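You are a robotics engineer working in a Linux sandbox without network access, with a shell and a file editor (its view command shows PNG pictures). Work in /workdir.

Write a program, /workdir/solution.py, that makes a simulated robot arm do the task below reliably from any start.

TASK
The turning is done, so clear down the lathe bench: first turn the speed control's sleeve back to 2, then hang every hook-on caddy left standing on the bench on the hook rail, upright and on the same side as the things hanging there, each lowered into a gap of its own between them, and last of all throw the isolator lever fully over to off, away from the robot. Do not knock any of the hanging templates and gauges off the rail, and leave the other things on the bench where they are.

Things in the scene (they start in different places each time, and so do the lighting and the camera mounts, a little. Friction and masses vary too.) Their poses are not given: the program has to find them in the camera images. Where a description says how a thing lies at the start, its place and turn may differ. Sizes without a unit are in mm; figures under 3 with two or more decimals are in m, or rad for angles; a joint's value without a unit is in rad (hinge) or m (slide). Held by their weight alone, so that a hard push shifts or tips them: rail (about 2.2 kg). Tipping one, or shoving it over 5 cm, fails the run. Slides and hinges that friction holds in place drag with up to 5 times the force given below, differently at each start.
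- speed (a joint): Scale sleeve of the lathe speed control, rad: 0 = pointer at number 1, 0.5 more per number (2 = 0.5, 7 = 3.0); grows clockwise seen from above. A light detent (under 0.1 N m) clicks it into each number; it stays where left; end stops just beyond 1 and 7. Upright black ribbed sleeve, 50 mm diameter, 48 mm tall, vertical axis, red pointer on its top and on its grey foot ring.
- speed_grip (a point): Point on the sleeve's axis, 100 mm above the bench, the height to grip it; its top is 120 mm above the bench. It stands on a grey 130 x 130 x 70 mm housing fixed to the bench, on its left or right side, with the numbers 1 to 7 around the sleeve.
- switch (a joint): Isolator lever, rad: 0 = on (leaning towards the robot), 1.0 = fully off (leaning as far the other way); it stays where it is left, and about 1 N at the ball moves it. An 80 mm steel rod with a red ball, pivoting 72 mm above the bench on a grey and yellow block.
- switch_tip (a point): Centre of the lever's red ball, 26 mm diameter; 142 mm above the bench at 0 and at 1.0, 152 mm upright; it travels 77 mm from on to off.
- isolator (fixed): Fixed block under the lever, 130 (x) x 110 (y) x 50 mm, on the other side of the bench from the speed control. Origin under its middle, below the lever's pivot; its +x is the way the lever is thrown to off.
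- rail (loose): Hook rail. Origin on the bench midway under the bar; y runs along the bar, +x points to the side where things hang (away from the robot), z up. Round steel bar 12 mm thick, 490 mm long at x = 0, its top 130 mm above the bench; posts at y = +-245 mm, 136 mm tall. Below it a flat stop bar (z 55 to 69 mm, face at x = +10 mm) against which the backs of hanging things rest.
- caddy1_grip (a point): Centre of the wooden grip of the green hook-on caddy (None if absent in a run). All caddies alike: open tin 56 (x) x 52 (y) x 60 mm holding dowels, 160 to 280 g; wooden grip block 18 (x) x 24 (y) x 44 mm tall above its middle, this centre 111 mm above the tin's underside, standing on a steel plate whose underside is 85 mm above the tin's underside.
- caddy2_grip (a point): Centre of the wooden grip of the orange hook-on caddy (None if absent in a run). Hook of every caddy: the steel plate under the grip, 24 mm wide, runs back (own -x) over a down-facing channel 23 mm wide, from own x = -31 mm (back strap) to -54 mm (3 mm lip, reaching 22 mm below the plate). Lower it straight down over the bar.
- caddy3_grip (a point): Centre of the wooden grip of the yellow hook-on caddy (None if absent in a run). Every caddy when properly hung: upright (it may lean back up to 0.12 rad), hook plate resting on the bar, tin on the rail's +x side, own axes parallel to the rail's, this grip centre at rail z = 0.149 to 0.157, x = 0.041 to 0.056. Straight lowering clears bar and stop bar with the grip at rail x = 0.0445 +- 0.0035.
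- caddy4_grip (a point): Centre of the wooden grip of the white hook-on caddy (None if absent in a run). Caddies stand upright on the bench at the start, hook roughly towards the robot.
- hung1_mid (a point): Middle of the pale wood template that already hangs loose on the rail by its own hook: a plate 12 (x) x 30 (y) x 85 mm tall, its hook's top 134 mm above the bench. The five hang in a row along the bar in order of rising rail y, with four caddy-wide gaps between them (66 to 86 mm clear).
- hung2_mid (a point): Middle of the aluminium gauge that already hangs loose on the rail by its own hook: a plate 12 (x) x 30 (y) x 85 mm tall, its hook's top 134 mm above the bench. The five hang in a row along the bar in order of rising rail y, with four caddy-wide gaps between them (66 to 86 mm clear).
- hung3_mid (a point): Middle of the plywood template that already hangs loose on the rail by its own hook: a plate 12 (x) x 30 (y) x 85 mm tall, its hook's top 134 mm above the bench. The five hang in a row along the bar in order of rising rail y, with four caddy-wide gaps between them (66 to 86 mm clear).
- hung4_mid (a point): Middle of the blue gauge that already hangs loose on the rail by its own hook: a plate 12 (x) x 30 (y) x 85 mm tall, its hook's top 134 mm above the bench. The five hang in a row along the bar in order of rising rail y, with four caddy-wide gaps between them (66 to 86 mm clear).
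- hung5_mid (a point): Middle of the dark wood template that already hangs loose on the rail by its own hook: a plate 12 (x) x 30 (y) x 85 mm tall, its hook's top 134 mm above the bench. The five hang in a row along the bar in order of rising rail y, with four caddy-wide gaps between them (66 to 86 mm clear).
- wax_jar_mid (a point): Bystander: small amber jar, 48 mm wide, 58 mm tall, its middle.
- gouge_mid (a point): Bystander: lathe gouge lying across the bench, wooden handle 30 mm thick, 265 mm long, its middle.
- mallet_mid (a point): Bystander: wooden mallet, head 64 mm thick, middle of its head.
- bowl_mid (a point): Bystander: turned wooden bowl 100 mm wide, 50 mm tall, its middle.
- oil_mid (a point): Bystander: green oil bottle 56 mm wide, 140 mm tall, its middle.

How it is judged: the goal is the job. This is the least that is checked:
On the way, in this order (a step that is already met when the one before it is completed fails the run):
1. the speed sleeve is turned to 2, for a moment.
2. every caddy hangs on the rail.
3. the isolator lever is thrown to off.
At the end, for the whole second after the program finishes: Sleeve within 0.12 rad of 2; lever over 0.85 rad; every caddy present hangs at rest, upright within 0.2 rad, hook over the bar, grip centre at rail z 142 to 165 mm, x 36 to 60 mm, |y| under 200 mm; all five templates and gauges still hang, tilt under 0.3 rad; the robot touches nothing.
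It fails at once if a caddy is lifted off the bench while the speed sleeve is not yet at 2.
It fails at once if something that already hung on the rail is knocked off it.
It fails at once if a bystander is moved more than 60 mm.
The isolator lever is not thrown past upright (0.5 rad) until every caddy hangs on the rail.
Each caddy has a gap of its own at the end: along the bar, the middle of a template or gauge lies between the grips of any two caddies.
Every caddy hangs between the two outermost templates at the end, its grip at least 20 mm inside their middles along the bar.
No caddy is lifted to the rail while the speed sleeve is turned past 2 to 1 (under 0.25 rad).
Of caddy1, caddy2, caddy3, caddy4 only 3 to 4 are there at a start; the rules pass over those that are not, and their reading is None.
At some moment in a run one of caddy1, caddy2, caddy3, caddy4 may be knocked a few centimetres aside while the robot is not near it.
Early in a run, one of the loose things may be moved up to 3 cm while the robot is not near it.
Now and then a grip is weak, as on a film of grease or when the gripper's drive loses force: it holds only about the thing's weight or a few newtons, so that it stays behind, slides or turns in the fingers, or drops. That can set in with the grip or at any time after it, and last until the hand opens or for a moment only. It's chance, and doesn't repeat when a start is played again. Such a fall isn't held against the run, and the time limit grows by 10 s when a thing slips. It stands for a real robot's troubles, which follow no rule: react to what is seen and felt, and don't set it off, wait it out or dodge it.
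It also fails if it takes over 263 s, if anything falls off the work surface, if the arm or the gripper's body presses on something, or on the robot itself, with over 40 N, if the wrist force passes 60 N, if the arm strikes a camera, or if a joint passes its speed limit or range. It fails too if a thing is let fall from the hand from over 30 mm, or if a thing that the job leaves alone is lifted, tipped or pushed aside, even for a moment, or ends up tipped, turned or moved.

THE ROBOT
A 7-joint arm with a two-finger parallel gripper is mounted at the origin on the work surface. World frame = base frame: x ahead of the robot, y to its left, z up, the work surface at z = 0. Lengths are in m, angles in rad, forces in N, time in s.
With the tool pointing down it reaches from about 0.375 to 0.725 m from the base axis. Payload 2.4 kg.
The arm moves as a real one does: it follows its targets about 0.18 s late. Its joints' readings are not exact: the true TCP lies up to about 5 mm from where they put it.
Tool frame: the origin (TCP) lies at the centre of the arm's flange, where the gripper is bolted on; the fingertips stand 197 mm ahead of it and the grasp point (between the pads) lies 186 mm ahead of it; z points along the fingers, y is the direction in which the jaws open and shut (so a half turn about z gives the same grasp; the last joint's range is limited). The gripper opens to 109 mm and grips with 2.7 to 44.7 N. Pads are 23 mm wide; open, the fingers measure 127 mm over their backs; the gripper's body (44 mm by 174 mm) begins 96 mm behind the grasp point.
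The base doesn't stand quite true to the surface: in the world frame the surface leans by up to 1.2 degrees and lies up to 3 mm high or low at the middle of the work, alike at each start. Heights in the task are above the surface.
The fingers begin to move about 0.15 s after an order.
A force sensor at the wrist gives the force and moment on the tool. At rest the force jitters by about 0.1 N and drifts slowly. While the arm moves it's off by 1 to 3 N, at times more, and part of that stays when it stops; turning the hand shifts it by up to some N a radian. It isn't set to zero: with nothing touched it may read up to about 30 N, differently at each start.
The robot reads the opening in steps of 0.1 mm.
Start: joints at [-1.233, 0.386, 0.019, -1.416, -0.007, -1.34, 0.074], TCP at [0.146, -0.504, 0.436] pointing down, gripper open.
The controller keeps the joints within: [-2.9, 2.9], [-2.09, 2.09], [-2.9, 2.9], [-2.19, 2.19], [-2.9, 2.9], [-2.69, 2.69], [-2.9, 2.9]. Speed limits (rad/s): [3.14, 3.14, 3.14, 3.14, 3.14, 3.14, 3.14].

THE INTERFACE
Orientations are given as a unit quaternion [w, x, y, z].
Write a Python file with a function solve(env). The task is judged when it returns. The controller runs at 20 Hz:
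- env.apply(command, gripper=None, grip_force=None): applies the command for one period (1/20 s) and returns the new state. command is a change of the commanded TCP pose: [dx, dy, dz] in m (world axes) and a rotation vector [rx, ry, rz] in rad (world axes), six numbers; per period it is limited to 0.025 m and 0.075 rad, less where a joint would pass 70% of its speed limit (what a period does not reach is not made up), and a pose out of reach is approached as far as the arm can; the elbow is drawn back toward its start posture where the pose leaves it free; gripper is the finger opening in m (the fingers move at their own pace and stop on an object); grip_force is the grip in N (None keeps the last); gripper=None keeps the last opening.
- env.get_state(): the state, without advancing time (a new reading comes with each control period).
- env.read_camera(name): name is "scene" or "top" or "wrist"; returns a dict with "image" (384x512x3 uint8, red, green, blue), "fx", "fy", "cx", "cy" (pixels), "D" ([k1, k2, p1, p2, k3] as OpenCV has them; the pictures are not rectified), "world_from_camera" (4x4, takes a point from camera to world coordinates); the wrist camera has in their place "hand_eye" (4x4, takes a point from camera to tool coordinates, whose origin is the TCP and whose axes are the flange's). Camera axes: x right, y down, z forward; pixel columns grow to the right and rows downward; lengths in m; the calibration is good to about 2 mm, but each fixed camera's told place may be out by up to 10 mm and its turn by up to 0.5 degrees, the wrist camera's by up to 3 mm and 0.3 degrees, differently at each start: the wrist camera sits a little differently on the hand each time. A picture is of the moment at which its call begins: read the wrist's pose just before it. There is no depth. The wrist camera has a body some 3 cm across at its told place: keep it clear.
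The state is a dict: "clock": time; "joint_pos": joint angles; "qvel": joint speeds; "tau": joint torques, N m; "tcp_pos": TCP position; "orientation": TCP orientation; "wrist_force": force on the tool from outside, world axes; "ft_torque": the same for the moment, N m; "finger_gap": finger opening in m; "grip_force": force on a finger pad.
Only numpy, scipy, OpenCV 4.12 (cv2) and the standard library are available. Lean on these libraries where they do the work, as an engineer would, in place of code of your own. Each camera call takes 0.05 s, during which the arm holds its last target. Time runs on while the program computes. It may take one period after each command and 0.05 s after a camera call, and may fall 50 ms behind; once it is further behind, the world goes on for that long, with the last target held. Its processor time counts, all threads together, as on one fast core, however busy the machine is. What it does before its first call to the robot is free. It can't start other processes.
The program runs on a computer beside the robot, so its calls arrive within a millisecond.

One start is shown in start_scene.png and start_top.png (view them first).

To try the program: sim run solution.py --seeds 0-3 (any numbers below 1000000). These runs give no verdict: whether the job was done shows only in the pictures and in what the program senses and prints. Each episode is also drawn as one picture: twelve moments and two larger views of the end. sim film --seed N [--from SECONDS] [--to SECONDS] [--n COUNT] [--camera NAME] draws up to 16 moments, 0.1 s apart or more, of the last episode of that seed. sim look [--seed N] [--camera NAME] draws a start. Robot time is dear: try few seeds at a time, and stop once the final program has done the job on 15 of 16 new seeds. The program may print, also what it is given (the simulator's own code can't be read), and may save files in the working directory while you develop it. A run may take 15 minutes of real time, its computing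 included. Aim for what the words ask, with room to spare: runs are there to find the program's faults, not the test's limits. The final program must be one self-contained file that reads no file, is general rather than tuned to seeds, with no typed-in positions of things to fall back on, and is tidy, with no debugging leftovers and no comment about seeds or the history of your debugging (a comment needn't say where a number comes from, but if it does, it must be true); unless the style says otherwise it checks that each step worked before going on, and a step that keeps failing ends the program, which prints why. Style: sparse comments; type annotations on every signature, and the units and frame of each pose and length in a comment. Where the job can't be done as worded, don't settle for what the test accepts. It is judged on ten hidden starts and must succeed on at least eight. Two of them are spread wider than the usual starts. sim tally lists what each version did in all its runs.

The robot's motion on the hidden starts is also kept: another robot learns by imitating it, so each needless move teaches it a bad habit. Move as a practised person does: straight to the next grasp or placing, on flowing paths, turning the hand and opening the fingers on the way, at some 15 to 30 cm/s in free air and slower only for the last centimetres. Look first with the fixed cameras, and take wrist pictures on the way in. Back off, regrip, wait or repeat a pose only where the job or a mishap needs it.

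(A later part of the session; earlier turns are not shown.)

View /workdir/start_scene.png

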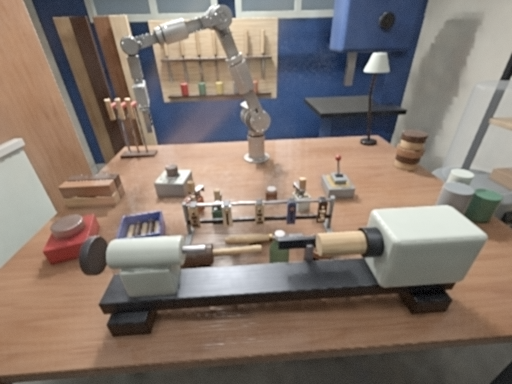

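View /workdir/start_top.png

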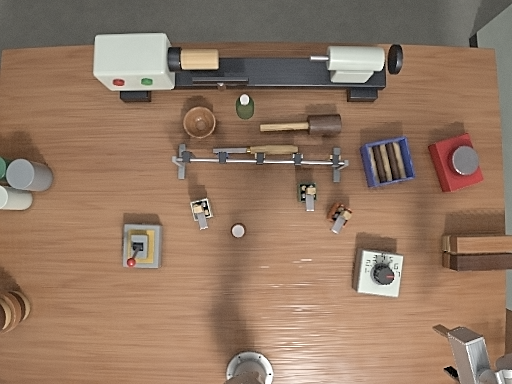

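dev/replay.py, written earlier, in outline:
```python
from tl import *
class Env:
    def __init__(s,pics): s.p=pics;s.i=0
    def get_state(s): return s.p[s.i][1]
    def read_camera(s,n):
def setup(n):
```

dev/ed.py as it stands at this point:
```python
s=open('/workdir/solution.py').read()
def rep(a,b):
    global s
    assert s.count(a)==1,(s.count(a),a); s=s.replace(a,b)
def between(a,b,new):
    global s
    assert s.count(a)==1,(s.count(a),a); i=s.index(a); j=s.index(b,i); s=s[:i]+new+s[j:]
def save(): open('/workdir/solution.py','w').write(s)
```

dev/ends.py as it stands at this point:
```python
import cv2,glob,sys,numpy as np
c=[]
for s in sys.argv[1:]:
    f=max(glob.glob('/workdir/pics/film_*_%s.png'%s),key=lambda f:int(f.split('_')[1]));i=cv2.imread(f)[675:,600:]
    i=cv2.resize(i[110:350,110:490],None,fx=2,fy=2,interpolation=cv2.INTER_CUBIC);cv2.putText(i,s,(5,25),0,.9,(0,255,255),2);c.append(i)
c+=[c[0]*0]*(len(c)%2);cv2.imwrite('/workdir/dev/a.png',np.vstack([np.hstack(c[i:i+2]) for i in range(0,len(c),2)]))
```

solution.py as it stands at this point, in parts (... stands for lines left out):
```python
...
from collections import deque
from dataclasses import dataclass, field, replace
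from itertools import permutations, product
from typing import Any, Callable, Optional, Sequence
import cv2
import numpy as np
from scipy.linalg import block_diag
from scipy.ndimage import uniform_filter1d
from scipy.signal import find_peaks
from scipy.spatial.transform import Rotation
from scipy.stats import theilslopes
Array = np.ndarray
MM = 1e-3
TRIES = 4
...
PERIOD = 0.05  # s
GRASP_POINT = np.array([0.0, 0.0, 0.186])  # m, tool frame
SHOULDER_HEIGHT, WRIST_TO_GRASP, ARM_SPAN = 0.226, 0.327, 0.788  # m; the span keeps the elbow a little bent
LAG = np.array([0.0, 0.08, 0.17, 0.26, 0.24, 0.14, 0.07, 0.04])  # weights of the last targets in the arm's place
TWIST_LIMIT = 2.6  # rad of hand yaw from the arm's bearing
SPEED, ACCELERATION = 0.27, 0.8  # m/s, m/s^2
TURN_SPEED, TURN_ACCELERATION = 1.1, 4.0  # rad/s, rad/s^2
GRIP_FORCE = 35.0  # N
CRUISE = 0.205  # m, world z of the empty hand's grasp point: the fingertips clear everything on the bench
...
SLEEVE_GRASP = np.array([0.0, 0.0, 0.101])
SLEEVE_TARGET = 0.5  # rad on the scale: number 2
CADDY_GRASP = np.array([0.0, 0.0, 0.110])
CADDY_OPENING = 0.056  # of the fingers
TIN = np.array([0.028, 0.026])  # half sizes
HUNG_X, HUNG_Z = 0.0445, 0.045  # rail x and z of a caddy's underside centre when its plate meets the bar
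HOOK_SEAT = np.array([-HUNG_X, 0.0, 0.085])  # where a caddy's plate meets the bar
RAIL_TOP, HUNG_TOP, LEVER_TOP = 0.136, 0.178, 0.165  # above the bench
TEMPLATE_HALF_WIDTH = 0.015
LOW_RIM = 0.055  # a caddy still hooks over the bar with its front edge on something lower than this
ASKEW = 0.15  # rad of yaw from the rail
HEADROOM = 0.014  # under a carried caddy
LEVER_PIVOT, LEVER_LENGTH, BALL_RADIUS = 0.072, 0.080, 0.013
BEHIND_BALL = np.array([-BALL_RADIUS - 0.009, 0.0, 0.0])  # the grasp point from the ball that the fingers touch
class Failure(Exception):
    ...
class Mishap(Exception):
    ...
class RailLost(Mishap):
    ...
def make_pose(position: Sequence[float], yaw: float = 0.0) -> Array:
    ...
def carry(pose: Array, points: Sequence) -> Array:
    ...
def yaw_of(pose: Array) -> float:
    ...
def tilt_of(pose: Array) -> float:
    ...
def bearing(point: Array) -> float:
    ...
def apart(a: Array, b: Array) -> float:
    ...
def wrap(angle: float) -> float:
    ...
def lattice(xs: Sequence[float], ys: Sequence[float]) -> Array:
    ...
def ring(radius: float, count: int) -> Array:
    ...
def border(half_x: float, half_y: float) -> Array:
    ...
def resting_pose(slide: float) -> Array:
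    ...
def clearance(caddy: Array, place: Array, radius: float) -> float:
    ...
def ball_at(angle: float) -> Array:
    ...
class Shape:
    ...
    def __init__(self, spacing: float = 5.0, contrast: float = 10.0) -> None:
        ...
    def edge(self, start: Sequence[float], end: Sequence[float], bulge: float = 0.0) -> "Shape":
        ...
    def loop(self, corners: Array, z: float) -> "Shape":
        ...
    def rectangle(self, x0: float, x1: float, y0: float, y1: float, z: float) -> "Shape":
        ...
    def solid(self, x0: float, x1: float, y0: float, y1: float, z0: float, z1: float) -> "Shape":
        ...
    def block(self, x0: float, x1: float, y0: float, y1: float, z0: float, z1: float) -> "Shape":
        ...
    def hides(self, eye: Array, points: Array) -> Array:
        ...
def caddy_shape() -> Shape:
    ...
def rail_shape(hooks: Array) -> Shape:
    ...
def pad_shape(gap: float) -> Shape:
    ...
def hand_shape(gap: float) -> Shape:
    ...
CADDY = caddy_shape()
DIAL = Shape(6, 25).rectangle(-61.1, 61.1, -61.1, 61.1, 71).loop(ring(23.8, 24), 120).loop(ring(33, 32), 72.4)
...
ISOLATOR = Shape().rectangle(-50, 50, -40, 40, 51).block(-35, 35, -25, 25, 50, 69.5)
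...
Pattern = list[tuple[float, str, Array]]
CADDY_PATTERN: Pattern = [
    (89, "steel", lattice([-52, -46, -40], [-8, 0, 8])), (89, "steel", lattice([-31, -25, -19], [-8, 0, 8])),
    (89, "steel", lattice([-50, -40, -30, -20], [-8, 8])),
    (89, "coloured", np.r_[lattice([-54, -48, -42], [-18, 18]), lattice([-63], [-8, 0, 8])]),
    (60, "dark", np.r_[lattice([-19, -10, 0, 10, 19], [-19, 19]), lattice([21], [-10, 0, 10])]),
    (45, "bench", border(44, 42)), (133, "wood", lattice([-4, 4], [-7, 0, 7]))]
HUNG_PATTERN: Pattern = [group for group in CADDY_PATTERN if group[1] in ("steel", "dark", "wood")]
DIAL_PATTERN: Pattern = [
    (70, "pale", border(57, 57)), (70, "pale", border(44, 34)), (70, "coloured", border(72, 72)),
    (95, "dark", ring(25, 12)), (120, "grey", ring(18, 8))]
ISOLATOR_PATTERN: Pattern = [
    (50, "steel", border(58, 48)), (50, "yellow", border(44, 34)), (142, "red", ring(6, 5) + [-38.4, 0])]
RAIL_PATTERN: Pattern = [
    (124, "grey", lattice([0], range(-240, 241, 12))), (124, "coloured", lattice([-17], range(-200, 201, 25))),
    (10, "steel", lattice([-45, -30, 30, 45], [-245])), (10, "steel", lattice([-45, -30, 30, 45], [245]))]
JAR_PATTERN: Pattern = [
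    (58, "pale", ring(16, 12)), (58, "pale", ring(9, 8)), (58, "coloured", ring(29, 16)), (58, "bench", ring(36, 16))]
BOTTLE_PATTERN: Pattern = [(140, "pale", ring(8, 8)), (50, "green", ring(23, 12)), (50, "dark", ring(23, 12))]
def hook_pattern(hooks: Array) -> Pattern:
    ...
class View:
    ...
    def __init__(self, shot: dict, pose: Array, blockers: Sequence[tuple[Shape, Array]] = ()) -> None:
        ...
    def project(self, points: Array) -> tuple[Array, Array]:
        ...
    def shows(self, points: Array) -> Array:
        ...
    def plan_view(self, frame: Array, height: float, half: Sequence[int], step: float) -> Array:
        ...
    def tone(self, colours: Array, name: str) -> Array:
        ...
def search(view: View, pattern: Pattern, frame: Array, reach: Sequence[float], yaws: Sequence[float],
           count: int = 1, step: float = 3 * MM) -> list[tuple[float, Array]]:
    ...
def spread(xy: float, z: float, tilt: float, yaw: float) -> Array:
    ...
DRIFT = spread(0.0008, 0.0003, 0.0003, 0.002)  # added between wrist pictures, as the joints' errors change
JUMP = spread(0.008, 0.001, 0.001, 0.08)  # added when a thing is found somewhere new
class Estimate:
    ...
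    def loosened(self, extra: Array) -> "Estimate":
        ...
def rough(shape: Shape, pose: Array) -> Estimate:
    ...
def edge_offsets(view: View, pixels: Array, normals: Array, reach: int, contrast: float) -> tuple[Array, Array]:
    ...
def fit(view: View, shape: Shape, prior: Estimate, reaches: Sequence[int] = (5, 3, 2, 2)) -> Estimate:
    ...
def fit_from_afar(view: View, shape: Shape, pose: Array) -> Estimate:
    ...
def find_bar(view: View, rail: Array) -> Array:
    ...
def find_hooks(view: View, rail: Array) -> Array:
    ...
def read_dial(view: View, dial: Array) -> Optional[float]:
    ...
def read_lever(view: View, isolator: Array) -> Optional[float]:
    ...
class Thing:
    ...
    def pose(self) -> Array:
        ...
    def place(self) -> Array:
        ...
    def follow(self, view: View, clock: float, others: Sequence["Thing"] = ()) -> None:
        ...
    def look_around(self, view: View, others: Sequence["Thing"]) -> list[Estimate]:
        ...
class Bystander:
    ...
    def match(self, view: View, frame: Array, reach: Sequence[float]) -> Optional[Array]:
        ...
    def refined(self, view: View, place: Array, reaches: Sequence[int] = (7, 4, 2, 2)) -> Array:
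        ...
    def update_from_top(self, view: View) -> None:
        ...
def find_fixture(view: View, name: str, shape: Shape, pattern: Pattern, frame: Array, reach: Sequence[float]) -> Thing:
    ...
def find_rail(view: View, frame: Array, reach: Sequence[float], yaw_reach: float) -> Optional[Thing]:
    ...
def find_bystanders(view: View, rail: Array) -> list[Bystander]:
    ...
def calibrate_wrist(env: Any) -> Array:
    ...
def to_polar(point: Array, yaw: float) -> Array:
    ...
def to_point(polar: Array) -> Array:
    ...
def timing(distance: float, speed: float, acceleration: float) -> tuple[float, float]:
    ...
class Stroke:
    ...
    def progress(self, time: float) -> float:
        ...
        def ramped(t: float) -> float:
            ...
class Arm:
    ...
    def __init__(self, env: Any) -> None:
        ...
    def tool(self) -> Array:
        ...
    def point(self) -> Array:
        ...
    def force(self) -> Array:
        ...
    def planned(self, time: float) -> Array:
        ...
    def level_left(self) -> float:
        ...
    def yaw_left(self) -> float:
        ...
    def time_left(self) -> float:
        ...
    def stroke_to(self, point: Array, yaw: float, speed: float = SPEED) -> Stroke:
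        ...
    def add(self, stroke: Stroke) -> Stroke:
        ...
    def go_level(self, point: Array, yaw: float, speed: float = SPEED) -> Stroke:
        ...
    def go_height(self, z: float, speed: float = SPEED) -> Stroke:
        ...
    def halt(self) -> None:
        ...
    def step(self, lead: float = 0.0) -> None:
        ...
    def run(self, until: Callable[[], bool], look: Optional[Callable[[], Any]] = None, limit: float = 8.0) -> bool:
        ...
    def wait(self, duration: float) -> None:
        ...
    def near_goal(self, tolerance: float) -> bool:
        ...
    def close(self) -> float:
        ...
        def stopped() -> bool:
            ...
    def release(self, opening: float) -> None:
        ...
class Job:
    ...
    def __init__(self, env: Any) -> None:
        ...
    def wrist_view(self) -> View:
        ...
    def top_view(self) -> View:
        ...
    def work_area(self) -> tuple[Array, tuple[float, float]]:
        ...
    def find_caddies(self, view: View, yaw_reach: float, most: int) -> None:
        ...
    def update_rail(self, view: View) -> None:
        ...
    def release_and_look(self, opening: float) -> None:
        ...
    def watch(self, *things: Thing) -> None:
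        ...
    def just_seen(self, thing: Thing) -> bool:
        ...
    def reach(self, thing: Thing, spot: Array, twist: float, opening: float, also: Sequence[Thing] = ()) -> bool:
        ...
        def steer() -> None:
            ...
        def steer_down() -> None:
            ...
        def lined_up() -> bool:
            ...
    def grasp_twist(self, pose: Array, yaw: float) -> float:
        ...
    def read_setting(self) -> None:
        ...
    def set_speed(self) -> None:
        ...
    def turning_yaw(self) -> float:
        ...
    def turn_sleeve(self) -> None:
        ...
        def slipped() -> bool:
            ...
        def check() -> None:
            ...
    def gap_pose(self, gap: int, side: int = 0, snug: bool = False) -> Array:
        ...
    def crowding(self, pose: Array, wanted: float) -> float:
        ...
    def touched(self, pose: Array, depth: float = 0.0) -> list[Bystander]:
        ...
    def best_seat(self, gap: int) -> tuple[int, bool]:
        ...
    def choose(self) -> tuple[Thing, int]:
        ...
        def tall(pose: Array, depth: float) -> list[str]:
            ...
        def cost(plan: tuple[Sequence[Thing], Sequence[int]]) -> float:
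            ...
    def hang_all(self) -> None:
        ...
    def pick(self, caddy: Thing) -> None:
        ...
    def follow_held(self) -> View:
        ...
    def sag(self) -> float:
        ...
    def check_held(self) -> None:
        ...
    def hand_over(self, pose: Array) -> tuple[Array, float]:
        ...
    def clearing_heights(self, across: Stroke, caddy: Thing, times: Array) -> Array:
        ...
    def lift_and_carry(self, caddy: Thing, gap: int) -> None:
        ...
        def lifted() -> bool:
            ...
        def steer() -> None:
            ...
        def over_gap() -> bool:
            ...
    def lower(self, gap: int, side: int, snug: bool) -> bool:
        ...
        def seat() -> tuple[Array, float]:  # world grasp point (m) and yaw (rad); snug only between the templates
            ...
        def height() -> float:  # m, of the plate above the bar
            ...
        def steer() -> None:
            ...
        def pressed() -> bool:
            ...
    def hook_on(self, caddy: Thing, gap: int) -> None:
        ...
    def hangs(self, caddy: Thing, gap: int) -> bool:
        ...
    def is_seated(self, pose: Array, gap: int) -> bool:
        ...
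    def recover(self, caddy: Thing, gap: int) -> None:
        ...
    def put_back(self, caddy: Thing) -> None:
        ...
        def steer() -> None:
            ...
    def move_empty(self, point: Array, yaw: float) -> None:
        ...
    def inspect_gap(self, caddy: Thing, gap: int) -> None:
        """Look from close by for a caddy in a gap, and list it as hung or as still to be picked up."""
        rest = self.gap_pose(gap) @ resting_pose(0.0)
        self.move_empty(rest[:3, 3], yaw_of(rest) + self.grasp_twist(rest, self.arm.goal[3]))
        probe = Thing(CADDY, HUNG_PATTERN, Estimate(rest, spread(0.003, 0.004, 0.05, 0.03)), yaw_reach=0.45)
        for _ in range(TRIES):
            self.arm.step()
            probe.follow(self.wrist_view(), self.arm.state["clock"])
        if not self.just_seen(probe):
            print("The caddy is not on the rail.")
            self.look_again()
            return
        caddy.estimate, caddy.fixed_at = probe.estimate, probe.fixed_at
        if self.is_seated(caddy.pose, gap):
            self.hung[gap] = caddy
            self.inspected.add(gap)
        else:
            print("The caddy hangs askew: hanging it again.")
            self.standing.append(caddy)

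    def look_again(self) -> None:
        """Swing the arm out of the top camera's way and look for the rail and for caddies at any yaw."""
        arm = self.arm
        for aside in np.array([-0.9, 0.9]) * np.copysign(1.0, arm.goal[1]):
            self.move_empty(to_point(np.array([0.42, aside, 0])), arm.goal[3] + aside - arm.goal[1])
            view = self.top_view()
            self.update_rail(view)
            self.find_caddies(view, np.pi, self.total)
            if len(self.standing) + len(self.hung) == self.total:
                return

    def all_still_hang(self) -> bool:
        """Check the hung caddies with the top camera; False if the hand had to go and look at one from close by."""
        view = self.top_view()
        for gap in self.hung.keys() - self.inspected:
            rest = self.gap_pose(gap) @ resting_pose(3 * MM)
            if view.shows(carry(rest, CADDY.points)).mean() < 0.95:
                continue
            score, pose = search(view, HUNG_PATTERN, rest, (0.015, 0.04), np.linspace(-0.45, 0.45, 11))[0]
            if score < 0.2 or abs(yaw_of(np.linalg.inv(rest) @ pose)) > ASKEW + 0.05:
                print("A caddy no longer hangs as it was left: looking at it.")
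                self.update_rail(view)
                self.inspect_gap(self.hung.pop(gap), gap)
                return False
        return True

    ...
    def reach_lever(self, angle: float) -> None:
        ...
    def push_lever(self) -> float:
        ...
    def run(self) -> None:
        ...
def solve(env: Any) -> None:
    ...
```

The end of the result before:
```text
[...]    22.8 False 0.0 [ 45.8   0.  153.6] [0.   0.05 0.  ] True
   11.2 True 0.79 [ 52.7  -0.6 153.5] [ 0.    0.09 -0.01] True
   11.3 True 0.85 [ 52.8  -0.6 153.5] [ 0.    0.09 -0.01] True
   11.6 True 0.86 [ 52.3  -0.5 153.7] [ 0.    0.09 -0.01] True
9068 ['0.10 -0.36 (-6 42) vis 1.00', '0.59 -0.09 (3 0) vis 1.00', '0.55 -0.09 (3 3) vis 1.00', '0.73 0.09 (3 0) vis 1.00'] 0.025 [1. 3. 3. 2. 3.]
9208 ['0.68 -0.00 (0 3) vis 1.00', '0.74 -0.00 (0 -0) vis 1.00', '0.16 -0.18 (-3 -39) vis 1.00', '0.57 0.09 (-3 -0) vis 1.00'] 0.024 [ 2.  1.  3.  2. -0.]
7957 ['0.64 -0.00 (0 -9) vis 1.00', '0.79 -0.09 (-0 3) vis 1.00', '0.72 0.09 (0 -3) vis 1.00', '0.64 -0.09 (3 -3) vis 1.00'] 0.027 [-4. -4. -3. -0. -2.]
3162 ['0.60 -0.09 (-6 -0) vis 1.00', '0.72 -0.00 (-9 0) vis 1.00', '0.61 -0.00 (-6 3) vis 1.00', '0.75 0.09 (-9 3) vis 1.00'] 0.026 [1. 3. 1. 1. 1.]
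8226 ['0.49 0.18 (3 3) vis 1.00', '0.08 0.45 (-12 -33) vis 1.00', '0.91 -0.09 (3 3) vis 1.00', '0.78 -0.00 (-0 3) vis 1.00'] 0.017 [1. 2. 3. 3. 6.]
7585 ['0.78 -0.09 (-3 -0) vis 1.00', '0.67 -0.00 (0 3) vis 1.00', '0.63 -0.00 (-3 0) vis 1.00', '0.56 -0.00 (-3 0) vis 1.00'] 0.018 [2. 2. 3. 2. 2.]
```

```bash
cd /workdir/dev; cat > t30.py <<'E'
from replay import *
for n in '8364 2047 6523 9068 9208 7957 3162 8226 7585'.split():
    log,pics,e,j,tops=setup(n)
    V=list(rail_views(pics,e,j,tops[1]))
    for s,v in V[:75]: j.rail.follow(v,s['clock'])
    k=tops[6] if n=='8364' else tops[-1];e.i=k;j.arm.state=pics[k][1];v=j.top_view();o=[]
    for g in range(4):
        rest=j.gap_pose(g)@resting_pose(.003);t=time.process_time();sc,p=search(v,HUNG_PATTERN,rest,(0.015,0.04),np.linspace(-.45,.45,11))[0]
        if sc<.2: continue
        s0,p0=search(v,HUNG_PATTERN,rest,(0.015,0.04),[0.])[0]
        F=[fit(v,CADDY,Estimate(q,spread(.005,.001,.04,.1)),(2,1,1)) for q in (p,p0)]
        o.append('%.2f/%.2f '%(sc,s0)+' '.join('%.2f@%.2f'%(yaw_of(np.linalg.inv(rest)@f.pose),f.support) for f in F))
    print(n,o,round(time.process_time()-t,3))
E
python t30.py
```

```text
8364 ['0.68/0.62 0.03@0.74 0.00@0.67', '0.77/0.77 -0.00@0.73 -0.00@0.73', '0.64/0.63 -0.05@0.71 0.04@0.74', '0.55/0.37 -0.41@0.49 -0.05@0.51'] 0.016
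2047 ['0.66/0.64 -0.02@0.63 0.00@0.62', '0.75/0.73 0.03@0.61 0.02@0.62', '0.72/0.72 0.03@0.79 0.03@0.79', '0.34/0.34 0.05@0.64 0.05@0.64'] 0.018
6523 ['0.66/0.66 0.03@0.74 0.03@0.74', '0.69/0.66 0.07@0.62 0.03@0.63', '0.57/0.52 0.32@0.43 0.07@0.65'] 0.017
9068 ['0.59/0.53 -0.05@0.63 -0.00@0.56', '0.55/0.51 -0.03@0.72 0.03@0.75', '0.73/0.65 0.01@0.65 -0.01@0.65'] 0.019
9208 ['0.68/0.68 0.02@0.63 0.02@0.63', '0.74/0.74 -0.01@0.76 -0.01@0.76', '0.57/0.55 0.06@0.82 0.01@0.76'] 0.017
7957 ['0.64/0.64 0.00@0.79 0.00@0.79', '0.79/0.76 -0.03@0.72 0.01@0.74', '0.72/0.71 0.07@0.62 0.02@0.67', '0.64/0.61 -0.03@0.61 -0.01@0.64'] 0.017
3162 ['0.60/0.59 -0.04@0.66 0.01@0.62', '0.72/0.72 0.01@0.76 0.01@0.76', '0.61/0.61 -0.00@0.69 -0.00@0.69', '0.75/0.59 0.05@0.71 -0.01@0.67'] 0.017
8226 ['0.49/0.43 0.18@0.59 -0.02@0.73', '0.91/0.89 -0.02@0.68 0.02@0.68', '0.78/0.78 0.00@0.65 0.00@0.65'] 0.013
7585 ['0.78/0.69 -0.04@0.72 -0.00@0.69', '0.67/0.67 0.02@0.71 0.02@0.71', '0.63/0.63 -0.00@0.57 -0.00@0.57', '0.56/0.56 0.02@0.67 0.02@0.67'] 0.012
```

```bash
cd /workdir/dev; python - <<'E'
from ed import *
between('            score, pose = search(view, HUNG_PATTERN','                print("A caddy no longer','''            fits = [(score, fit(view, CADDY, Estimate(pose, spread(0.005, 0.001, 0.04, 0.1)), (2, 1, 1)))
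                    for yaws in ([0.0], np.linspace(-0.45, 0.45, 11))
                    for score, pose in search(view, HUNG_PATTERN, rest, (0.015, 0.04), yaws)]
            score, found = max(fits, key=lambda match: match[0] * match[1].support)
            if score < 0.2 or abs(yaw_of(np.linalg.inv(rest) @ found.pose)) > ASKEW:
''')
between('        probe = Thing(CADDY, HUNG','    def look_again','''        probe = Thing(CADDY, HUNG_PATTERN, Estimate(rest, spread(0.003, 0.004, 0.05, 0.03)), yaw_reach=0.45)
        for _ in range(TRIES):
            self.arm.step()
            probe.follow(self.wrist_view(), self.arm.state["clock"])
        seen = self.just_seen(probe)
        if seen:
            caddy.estimate, caddy.fixed_at = probe.estimate, probe.fixed_at
        if self.is_seated(caddy.pose, gap) if seen else self.hangs(caddy, gap):
            self.hung[gap] = caddy
            self.inspected.add(gap)
        elif seen:
            print("The caddy hangs askew: hanging it again.")
            self.standing.append(caddy)
        else:
            print("The caddy is not on the rail.")
            self.look_again()

''')
save()
E
sed -i 's/def _hangs(self,c,g,shifts=(0.0,))/def _hangs(self,c,g)/; s/_h(self,c,g,shifts)/_h(self,c,g)/' spy.txt
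cd ..; cat solution.py dev/spy.txt dev/wrap.txt > dev/logged.py; sim run dev/logged.py --seeds 118; sim tally | tail -2; python dev/ends.py 118
```

View /workdir/dev/a.png

```text
seed 118: ran (54.0 s, 0.45 s of it while the program computed)
  peaks (forces smoothed over 0.04 s; joint_speed as a share of its limit): {'wrist_N': 12.69, 'joint_speed': 0.48}
  printed:
    At 10.7 s the grip on the caddy gave way: recovering.
    The bowl reaches into a gap that is needed: the caddy will touch it.
    lower True 1 False [-0.1 -1.2  4.6]
    hangs 14.7 3 True [ 40.3   6.2 158.8] [-0.02 -0.03 -0.01] 0.72 (1, False) [('bowl', array([69.,  8.]))]
    At 17.5 s the grip on the caddy gave way: recovering.
    lower True 1 True [ 0.4 -0.7  1.8]
    hangs 22.2 2 True [ 51.3  11.5 151.7] [-0.01  0.12  0.01] 0.76 (1, True) [('jar', array([-88., -12.])), ('oil bottle', array([ 54., -21.]))]
    lower True 0 False [-0.  -0.4  1.6]
    hangs 27.9 1 True [ 51.3   0.3 152.5] [-0.01  0.12  0.  ] 0.79 (0, False) [('oil bottle', array([54., 86.]))]
    At 30.4 s the grip on the caddy gave way: recovering.
    lower True 0 False [-0.1 -1.1  1.7]
    hangs 34.5 0 True [ 50.6  -0.7 151.6] [-0.01  0.11  0.01] 0.85 (0, False) []
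    A caddy no longer hangs as it was left: looking at it.
    The caddy hangs askew: hanging it again.
    The bowl reaches into a gap that is needed: the caddy will touch it.
    At 43.0 s the caddy turned in the fingers: recovering.
    Done: sleeve at 0.50 rad, 4 caddies hung, lever at 1.02 rad.
    /workdir/dev/data/run_23452000.pkl clock 52.4
seed 118 drawn, picture: /workdir/pics/film_31_118.png
1 run
version 12, dev/logged.py: 1 runs, on seeds 118; peak wrist force 13 N, highest fall 0 mm, largest shift of a thing to be left alone 8 mm
The program as it stands hasn't run.
```

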